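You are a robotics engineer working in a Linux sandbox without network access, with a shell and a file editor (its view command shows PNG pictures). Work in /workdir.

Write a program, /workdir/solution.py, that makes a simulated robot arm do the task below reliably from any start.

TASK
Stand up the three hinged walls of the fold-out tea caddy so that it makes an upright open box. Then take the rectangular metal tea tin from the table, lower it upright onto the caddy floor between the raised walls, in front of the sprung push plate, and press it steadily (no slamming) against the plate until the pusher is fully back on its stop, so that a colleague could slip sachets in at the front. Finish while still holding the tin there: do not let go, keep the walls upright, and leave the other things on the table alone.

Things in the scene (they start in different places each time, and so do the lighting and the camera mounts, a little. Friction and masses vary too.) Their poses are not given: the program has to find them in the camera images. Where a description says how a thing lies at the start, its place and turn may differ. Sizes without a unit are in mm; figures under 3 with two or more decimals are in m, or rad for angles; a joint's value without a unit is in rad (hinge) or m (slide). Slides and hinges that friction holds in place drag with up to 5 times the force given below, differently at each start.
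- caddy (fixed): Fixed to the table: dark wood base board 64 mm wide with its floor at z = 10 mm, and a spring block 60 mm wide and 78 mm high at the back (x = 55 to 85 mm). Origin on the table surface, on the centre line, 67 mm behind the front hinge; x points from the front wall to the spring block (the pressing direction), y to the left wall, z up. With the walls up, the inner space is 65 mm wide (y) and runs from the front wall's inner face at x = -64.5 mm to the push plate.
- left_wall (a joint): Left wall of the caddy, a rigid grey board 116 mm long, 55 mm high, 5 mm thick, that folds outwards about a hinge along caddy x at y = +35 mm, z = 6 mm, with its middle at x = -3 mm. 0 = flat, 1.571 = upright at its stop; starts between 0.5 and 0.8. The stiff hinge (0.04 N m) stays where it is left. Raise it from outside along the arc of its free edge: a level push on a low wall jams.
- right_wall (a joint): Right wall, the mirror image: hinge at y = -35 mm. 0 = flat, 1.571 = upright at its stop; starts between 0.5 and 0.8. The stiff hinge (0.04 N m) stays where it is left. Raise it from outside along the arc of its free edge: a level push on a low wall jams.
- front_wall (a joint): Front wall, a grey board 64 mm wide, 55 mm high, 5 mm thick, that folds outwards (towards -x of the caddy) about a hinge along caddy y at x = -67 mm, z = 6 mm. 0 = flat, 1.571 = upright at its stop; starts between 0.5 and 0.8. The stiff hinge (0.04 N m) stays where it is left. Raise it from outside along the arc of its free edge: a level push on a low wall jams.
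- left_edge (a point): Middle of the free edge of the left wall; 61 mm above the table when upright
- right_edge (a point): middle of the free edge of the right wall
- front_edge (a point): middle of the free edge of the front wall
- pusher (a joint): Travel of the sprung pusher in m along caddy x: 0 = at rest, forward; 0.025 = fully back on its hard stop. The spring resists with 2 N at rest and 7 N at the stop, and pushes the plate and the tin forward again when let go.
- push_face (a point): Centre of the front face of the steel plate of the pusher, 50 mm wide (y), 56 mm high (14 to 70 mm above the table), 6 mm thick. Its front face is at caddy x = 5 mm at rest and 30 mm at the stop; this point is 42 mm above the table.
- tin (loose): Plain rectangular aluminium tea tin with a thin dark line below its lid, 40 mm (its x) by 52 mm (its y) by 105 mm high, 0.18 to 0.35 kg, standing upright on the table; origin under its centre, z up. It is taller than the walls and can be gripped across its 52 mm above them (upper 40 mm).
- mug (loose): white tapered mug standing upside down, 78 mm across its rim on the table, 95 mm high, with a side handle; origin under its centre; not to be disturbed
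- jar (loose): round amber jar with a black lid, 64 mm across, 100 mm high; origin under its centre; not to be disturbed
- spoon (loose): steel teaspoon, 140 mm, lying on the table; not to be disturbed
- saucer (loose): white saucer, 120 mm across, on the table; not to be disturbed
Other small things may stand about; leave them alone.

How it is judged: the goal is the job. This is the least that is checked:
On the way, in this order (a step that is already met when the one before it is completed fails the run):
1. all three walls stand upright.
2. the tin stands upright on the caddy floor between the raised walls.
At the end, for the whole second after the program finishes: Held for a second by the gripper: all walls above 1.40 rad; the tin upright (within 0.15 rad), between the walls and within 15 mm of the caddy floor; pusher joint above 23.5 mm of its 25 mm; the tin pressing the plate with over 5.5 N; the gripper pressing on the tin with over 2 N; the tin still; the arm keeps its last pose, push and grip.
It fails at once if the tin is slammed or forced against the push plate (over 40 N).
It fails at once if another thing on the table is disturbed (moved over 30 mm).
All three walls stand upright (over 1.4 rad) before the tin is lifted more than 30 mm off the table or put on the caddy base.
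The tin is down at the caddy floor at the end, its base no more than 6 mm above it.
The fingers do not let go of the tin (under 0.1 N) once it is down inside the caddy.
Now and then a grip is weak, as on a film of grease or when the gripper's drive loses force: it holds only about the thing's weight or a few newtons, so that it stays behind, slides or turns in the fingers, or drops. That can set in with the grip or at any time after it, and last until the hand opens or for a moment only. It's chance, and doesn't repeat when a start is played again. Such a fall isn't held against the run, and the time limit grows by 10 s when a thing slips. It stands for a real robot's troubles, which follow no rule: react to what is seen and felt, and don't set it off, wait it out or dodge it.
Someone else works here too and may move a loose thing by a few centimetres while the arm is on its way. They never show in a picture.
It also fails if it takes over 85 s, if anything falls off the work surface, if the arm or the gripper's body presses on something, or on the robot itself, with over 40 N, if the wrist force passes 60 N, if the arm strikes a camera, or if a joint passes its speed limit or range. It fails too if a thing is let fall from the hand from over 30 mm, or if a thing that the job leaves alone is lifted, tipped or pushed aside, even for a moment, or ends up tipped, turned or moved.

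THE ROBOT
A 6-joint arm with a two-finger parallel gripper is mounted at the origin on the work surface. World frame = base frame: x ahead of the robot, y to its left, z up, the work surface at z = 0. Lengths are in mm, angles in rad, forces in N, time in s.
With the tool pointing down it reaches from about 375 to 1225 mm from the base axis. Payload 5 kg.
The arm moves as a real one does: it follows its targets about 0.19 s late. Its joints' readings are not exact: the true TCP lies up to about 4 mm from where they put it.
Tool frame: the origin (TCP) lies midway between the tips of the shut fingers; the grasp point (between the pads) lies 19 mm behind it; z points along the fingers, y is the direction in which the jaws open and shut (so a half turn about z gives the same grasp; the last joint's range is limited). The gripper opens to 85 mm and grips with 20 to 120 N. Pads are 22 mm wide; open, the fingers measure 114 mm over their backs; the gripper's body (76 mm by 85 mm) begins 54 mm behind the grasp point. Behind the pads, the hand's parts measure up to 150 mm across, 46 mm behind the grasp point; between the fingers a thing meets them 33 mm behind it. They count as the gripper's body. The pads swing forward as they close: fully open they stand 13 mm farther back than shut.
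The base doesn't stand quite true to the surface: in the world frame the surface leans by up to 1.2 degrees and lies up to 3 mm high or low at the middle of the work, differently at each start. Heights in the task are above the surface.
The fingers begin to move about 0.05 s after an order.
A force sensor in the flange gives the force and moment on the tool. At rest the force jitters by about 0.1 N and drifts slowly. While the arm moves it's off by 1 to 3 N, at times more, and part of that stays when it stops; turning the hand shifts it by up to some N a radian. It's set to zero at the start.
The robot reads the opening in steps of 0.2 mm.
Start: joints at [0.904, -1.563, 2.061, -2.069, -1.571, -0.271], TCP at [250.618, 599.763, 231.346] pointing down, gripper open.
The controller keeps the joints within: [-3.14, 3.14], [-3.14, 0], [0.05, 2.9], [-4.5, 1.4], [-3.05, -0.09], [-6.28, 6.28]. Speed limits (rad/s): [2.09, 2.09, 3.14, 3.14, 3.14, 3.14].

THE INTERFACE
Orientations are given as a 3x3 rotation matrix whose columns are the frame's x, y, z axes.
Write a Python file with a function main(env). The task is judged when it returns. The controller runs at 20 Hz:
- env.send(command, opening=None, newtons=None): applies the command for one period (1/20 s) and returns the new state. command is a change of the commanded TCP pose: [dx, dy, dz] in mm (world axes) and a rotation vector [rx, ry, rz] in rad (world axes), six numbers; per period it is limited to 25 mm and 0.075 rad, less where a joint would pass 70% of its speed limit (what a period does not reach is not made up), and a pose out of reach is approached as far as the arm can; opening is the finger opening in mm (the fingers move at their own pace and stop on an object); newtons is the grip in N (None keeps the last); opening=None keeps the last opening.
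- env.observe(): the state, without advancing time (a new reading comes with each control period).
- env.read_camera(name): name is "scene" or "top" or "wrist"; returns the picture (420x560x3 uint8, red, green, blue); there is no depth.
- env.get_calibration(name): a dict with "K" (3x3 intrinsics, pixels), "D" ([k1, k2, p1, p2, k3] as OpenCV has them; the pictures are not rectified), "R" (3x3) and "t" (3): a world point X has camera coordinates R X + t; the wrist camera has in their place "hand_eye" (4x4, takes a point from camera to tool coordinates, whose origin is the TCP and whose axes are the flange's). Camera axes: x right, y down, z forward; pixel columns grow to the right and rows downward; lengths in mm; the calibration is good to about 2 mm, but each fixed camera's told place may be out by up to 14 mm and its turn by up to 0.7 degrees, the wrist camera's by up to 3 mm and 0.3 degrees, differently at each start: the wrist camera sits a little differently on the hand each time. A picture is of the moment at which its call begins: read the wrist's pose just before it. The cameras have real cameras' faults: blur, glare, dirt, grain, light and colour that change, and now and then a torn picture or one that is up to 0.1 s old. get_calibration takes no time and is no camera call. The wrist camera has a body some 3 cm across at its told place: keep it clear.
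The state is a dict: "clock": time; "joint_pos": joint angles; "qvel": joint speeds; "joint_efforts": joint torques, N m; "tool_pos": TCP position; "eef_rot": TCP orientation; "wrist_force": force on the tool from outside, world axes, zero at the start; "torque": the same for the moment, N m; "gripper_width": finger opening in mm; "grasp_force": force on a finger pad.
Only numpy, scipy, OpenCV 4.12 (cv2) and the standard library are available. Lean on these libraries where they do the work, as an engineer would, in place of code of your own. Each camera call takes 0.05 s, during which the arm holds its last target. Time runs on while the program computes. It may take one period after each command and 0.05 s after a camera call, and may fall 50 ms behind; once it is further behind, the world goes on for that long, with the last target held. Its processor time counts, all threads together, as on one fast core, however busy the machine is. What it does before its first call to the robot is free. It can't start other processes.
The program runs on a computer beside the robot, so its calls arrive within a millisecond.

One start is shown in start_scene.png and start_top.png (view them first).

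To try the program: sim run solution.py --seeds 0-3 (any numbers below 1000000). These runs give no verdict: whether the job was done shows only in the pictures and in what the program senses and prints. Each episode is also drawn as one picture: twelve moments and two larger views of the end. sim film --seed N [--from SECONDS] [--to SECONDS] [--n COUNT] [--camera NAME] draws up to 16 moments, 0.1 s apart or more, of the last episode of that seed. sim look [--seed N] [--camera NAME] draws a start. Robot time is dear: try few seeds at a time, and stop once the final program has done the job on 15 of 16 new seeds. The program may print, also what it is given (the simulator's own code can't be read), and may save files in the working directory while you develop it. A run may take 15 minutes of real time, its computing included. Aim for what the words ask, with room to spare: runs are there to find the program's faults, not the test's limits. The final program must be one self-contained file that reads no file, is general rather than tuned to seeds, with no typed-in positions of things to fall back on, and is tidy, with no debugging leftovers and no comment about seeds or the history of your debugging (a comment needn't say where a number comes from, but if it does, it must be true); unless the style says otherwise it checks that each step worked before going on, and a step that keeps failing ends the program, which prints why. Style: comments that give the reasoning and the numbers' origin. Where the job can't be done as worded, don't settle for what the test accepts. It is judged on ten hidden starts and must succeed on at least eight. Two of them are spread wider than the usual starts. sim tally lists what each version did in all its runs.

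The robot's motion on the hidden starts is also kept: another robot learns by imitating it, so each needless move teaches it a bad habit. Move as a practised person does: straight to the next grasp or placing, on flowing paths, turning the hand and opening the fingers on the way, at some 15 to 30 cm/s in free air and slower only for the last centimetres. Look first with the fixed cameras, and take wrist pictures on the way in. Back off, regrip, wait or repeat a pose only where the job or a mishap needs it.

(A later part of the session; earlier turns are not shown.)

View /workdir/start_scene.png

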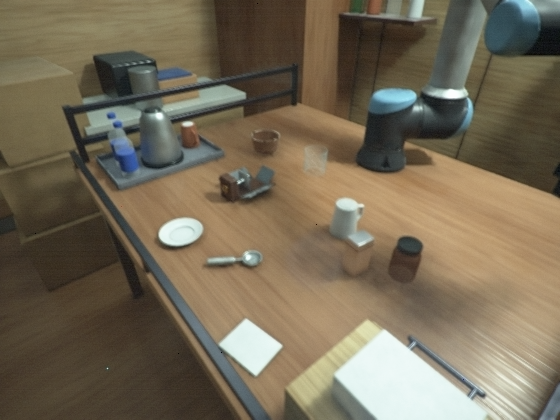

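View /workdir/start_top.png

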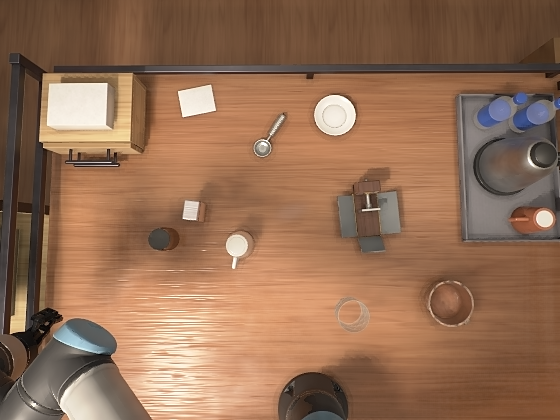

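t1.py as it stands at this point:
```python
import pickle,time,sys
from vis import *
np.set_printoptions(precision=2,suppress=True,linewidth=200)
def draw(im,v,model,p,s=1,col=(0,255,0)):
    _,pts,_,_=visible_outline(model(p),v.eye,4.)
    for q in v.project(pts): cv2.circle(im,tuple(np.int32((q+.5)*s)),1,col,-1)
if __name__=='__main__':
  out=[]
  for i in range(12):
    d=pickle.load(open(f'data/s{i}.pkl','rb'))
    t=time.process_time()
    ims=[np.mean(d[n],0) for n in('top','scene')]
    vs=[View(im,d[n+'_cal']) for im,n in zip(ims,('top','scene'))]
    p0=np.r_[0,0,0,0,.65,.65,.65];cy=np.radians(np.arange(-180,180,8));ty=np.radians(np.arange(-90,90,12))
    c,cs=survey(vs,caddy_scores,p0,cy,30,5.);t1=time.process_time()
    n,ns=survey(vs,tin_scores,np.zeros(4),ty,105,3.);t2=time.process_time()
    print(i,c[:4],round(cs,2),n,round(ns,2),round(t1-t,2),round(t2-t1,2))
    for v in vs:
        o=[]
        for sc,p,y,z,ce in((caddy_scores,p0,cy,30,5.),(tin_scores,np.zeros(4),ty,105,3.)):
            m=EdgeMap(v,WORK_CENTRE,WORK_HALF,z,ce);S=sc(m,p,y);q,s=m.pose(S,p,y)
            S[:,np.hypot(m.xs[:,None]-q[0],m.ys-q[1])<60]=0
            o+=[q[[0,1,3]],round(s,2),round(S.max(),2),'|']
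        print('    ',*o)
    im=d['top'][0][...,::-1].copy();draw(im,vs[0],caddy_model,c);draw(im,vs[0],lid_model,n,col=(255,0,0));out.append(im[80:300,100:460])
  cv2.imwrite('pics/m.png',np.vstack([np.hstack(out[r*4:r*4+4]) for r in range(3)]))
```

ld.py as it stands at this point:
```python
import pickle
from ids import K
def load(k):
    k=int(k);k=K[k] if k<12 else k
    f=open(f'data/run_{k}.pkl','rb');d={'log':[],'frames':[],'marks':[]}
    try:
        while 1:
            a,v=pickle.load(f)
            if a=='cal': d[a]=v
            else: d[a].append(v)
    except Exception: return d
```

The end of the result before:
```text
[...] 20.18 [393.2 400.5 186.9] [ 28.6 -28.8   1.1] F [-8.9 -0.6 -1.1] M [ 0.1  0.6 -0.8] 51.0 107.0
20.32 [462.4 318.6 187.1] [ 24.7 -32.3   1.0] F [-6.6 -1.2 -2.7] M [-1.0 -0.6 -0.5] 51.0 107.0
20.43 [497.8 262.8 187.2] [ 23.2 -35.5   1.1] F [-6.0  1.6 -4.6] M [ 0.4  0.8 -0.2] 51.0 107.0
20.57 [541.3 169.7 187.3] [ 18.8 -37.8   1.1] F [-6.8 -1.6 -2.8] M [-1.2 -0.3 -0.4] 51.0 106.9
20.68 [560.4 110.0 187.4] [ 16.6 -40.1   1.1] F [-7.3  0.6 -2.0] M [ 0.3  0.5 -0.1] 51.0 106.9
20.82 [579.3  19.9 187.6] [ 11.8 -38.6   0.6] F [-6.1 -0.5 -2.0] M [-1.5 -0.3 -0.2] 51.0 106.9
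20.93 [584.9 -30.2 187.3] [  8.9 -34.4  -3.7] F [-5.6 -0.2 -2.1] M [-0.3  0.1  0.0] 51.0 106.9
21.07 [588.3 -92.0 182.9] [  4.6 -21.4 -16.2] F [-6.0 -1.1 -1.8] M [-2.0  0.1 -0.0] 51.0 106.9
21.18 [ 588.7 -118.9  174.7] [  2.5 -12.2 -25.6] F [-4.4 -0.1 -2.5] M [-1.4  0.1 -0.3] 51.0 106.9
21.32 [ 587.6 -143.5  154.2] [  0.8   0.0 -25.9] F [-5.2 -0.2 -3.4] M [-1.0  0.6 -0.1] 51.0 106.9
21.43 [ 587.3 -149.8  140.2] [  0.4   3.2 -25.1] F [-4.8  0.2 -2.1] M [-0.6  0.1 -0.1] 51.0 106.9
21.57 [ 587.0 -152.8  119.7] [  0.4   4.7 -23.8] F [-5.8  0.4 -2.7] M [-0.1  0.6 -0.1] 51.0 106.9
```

```bash
cd /workdir; cat > t3.py <<'E'
from t1 import *
out=[]
for i in [0,1,5,9,11]:
    d=pickle.load(open(f'data/fly{i}.pkl','rb'))
    im=np.median([f[1] for f in d['frames'][4:18]],0).astype(np.uint8);s=d['frames'][10][0]
    v=View(im,d['wrist_cal'],s);print(d['wrist_cal']['hand_eye'][:3,3],d['wrist_cal']['K'][[0,1,0,1],[0,1,2,2]],d['wrist_cal']['D'])
    o=cv2.resize(im[230:330,220:370,::-1],None,fx=6,fy=6,interpolation=cv2.INTER_CUBIC)
    for p in [(11,0,0),(11,7,0),(11,-7,0),(11,0,-37.5)]:
        q=v.project(s['tool_pos']+s['eef_rot']@np.array(p));cv2.circle(o,tuple(np.int32((q+.5-(220,230))*6)),4,(0,255,0),-1)
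    out.append(o)
o=im[...,::-1].copy();o[cv2.morphologyEx(v.free,cv2.MORPH_GRADIENT,None)>0]=(0,0,255);out.append(cv2.resize(o,(900,600)))
cv2.imwrite('pics/m.png',np.vstack([np.hstack(out[k:k+2]) for k in(0,2,4)]))
E
python3 t3.py
python3 - <<'E'
from ld import *
import cv2,numpy as np
f=[x for x in load(1)['frames'] if x[0]=='wrist'];print([round(x[1]['clock'],1) for x in f])
sel=[f[3]]+[x for x in f if 16.3<x[1]['clock']<19.2]+f[-3:]
sel=sel[:12];sel+=[sel[0]]*(12-len(sel))
cv2.imwrite('pics/m2.png',np.vstack([np.hstack([x[2][...,::-1] for x in sel[r*3:r*3+3]]) for r in range(4)]))
E
```

View /workdir/pics/m.png

View /workdir/pics/m2.png

```text
[  64.14   -6.84 -141.86] [303.84 306.27 279.5  209.5 ] [-0.2   0.02  0.    0.    0.  ]
[  64.14   -6.85 -141.86] [303.84 306.27 279.5  209.5 ] [-0.2   0.02  0.    0.    0.  ]
[  64.13   -6.84 -141.86] [303.84 306.27 279.5  209.5 ] [-0.2   0.02  0.    0.    0.  ]
[  64.13   -6.85 -141.87] [303.84 306.27 279.5  209.5 ] [-0.2   0.02  0.    0.    0.  ]
[  64.13   -6.85 -141.87] [303.84 306.27 279.5  209.5 ] [-0.2   0.02  0.    0.    0.  ]
[3.6, 3.8, 4.0, 4.2, 14.2, 14.4, 14.6, 14.8, 15.0, 15.2, 15.4, 15.6, 15.8, 16.0, 16.2, 16.4, 16.6, 16.8, 17.0, 18.6, 18.7, 19.0, 19.2, 19.5, 19.7, 20.0, 20.2, 20.5, 20.7, 21.0, 21.2, 21.5]
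```

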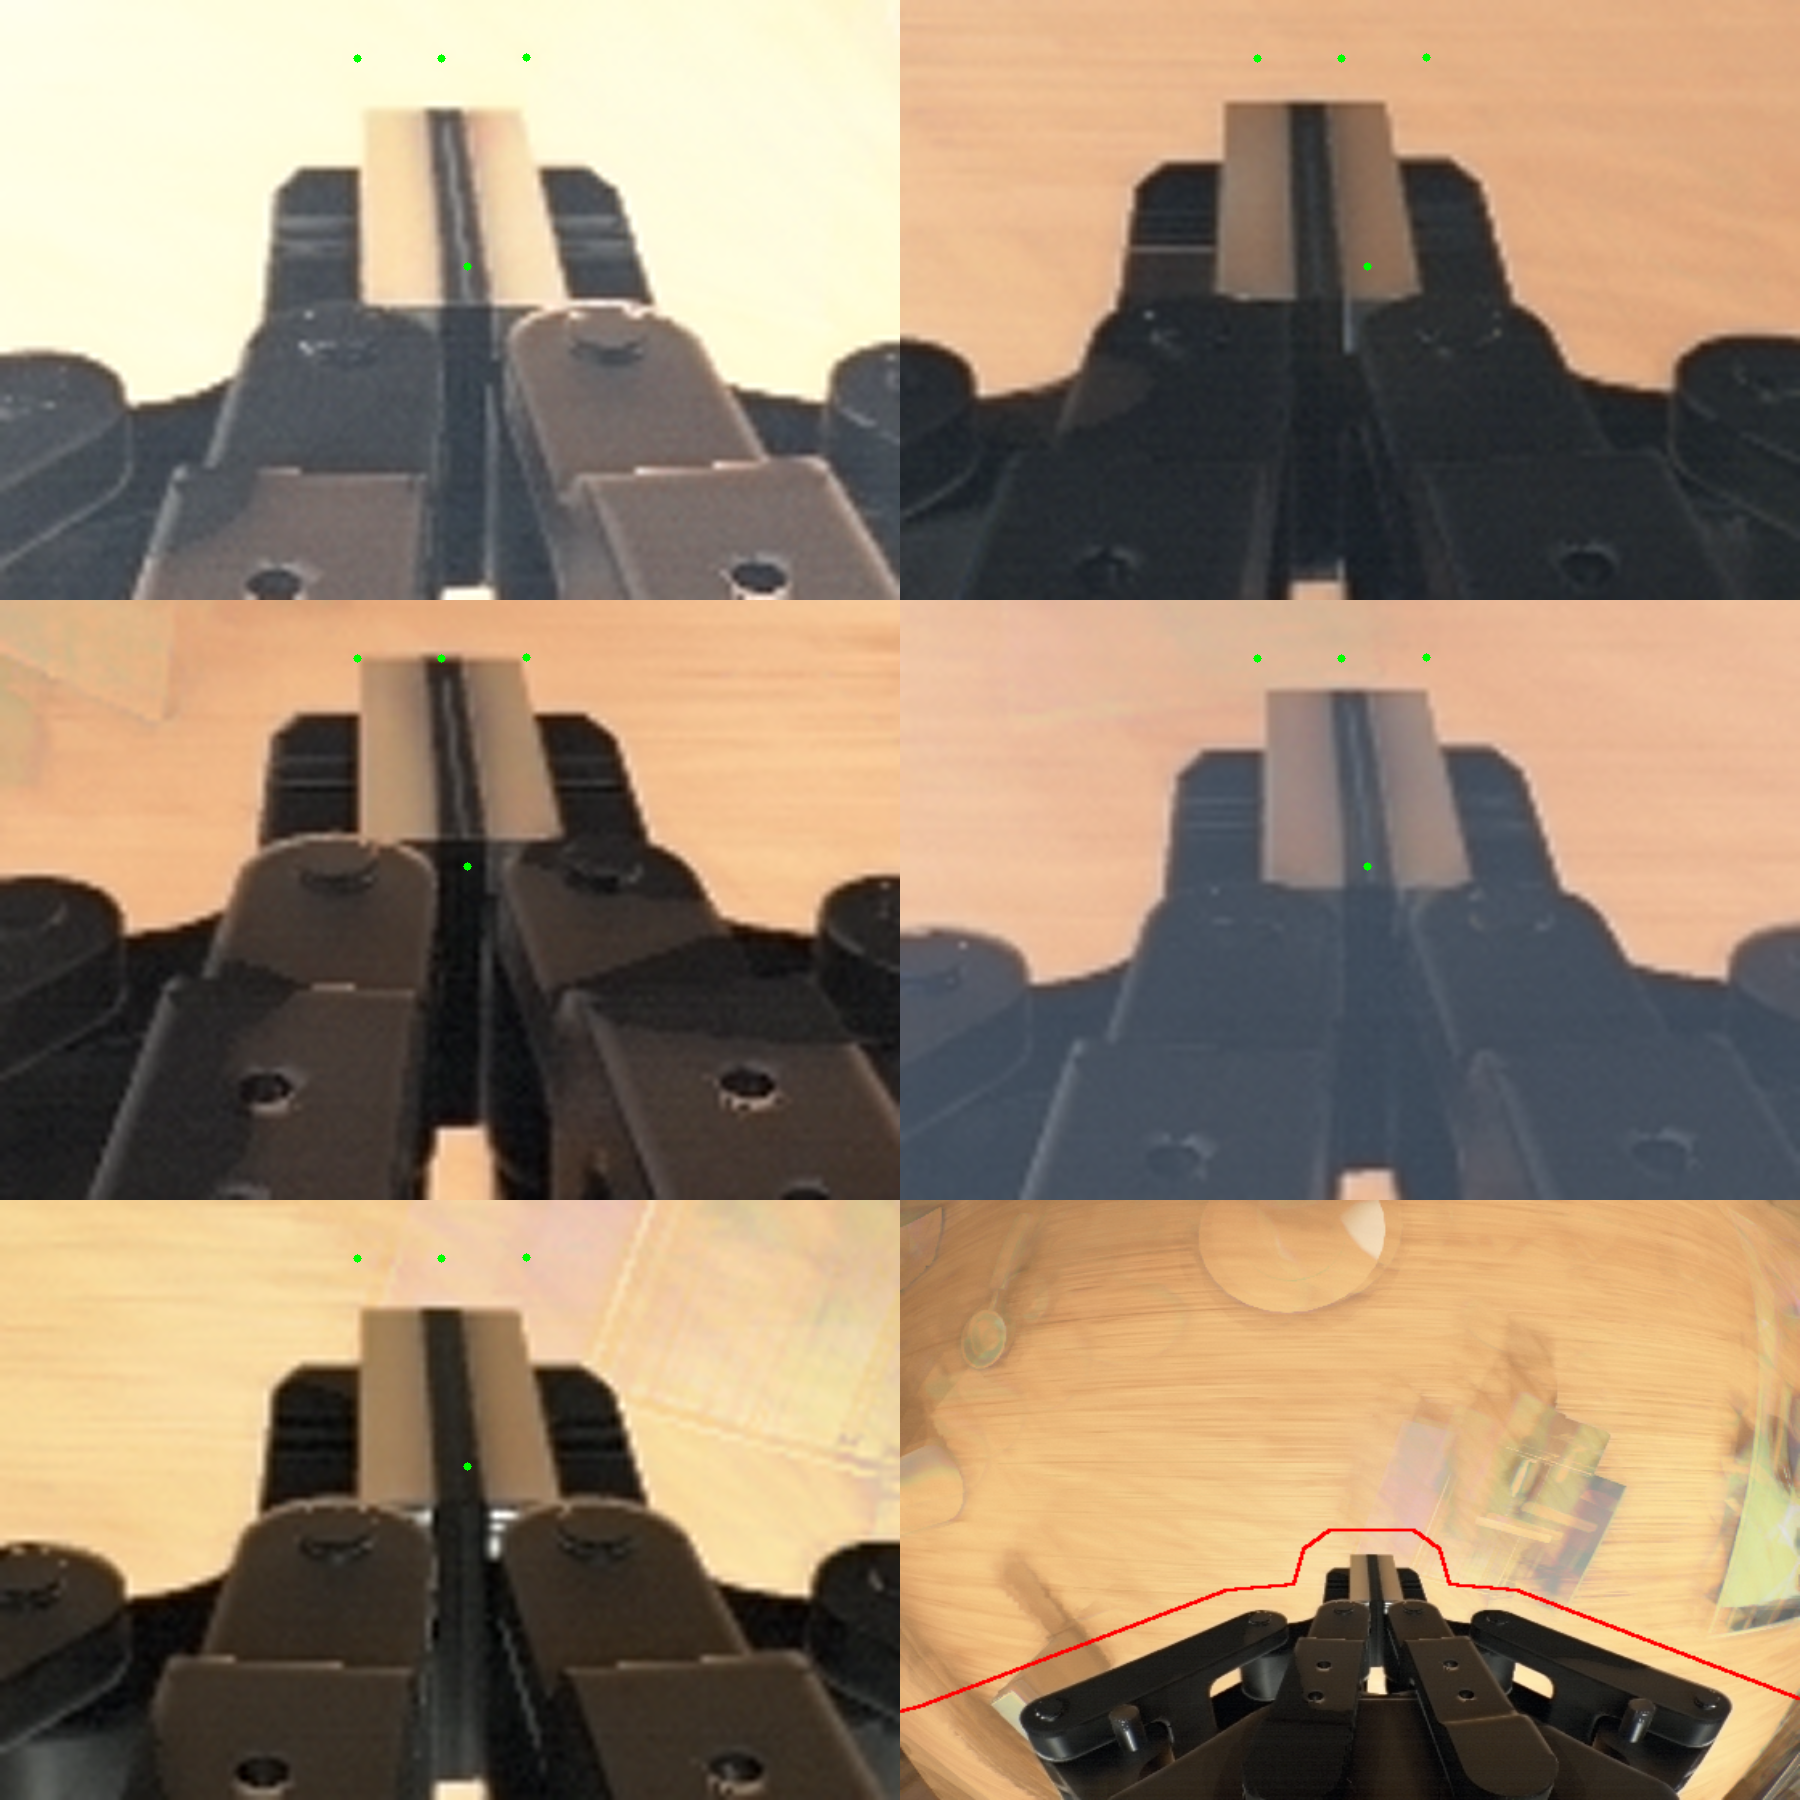

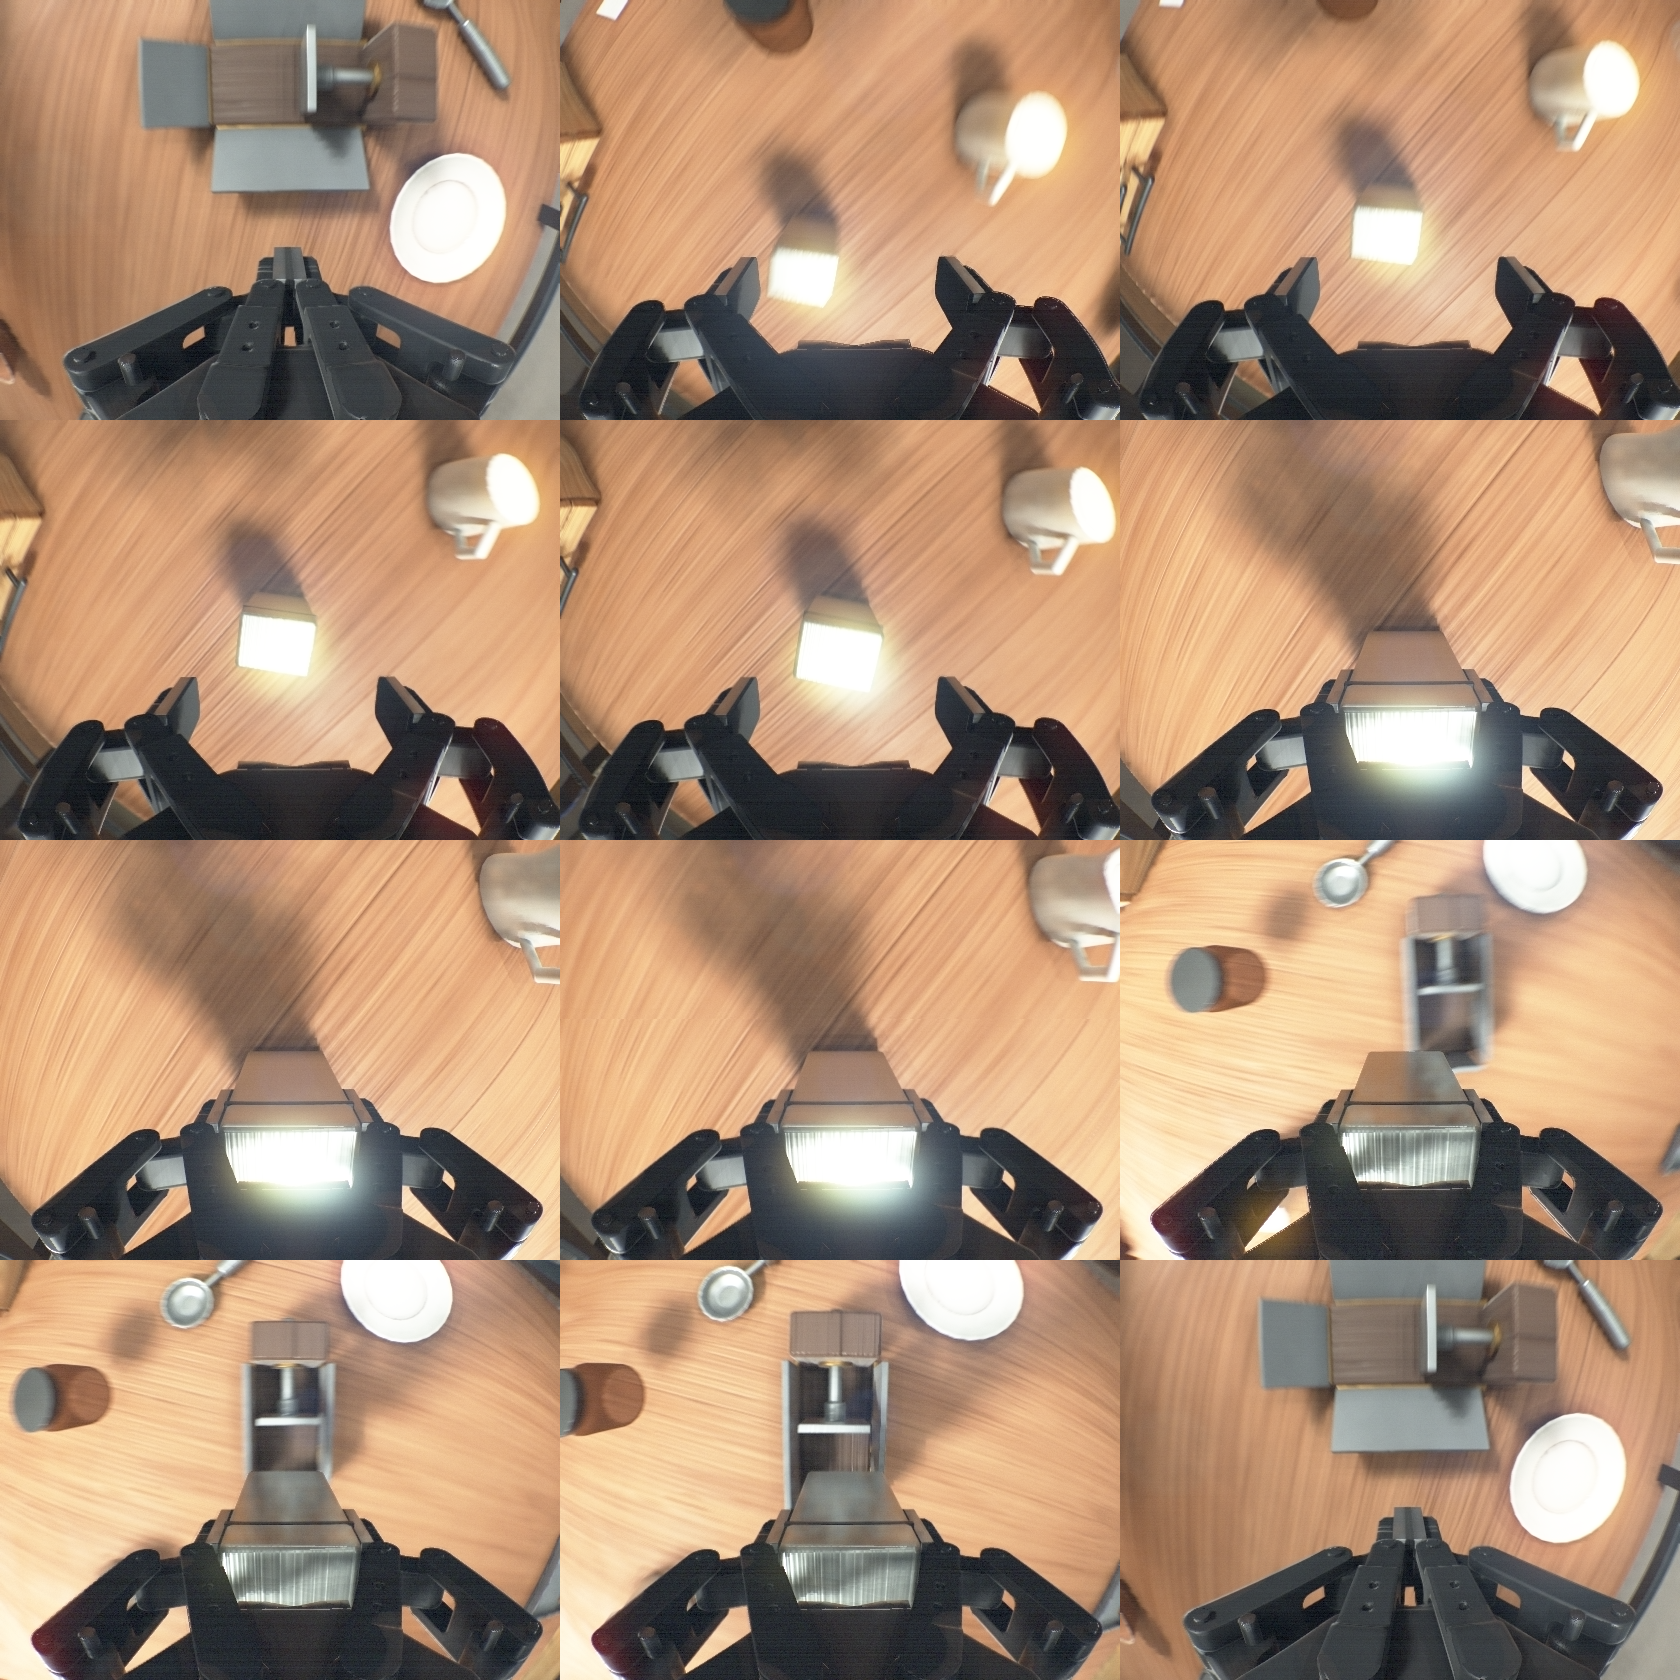

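```bash
cd /workdir; cat > t4.py <<'E'
from t1 import *
def fingertip_pixel(images, expected):
    zoom, reach = 3, 14
    drawing = np.ones((40 * zoom, 84 * zoom), np.float32)
    origin = np.array([42, 8])
    shapes = [(0.0, [(-24, 9.5), (23.7, 9.5), (28.7, 13.8), (34, 32), (-30.5, 32), (-28.3, 13.8)]),
              (0.75, [(-13.7, 0), (13.2, 0), (19.8, 30), (-14.3, 30)]),
              (0.0, [(-2.8, 0), (2.8, 0), (7.3, 32), (0.3, 32)])]
    for shade, outline in shapes:
        cv2.fillPoly(drawing, [np.rint(((origin + outline) * zoom) * 16).astype(np.int32)], shade, shift=4)
    corner = np.rint(expected).astype(int) - origin - reach
    crops = [im[corner[1]:corner[1] + 40 + 2 * reach, corner[0]:corner[0] + 84 + 2 * reach, :2].mean(2) for im in images]
    patch = cv2.resize(np.log(np.median(crops, 0) + 25).astype(np.float32), None, fx=zoom, fy=zoom)
    drawing, patch = (cv2.GaussianBlur(a, (0, 0), 2) - cv2.GaussianBlur(a, (0, 0), 9) for a in (drawing, patch))
    _, score, _, where = cv2.minMaxLoc(cv2.matchTemplate(patch, drawing, cv2.TM_CCOEFF_NORMED))
    return corner + origin + (np.array(where) + 0.5) / zoom - 0.5, score
for i in [0,1,5,9,11]:
    d=pickle.load(open(f'data/fly{i}.pkl','rb'));s=d['frames'][10][0]
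    v=View(d['frames'][10][1],d['wrist_cal'],s);e=v.project(s['tool_pos']+s['eef_rot']@np.array((11,0,0)))
    for a in (3,6,9,12):
        t=time.process_time();q,sc=fingertip_pixel([f[1] for f in d['frames'][a:a+3]],e);print(i,q-e,round(sc,2),round(time.process_time()-t,3))
E
python3 t4.py
```

```text
0 [0.87 8.79] 0.77 0.007
0 [0.87 8.79] 0.78 0.006
0 [0.53 8.79] 0.8 0.006
0 [0.53 8.79] 0.8 0.006
1 [-6.14  8.13] 0.8 0.006
1 [-6.14  8.13] 0.79 0.005
1 [-6.14  7.8 ] 0.8 0.005
1 [-6.14  8.13] 0.81 0.005
5 [0.2  0.14] 0.85 0.005
5 [0.53 0.14] 0.81 0.005
5 [0.2  0.14] 0.86 0.005
5 [0.2  0.14] 0.87 0.005
9 [1.19 5.48] 0.81 0.005
9 [1.53 5.81] 0.8 0.006
9 [1.19 5.81] 0.83 0.006
9 [1.19 5.81] 0.82 0.006
11 [-0.14  9.14] 0.81 0.006
11 [-0.14  8.81] 0.79 0.006
11 [-0.14  8.81] 0.8 0.006
11 [-0.14  8.81] 0.8 0.006
```

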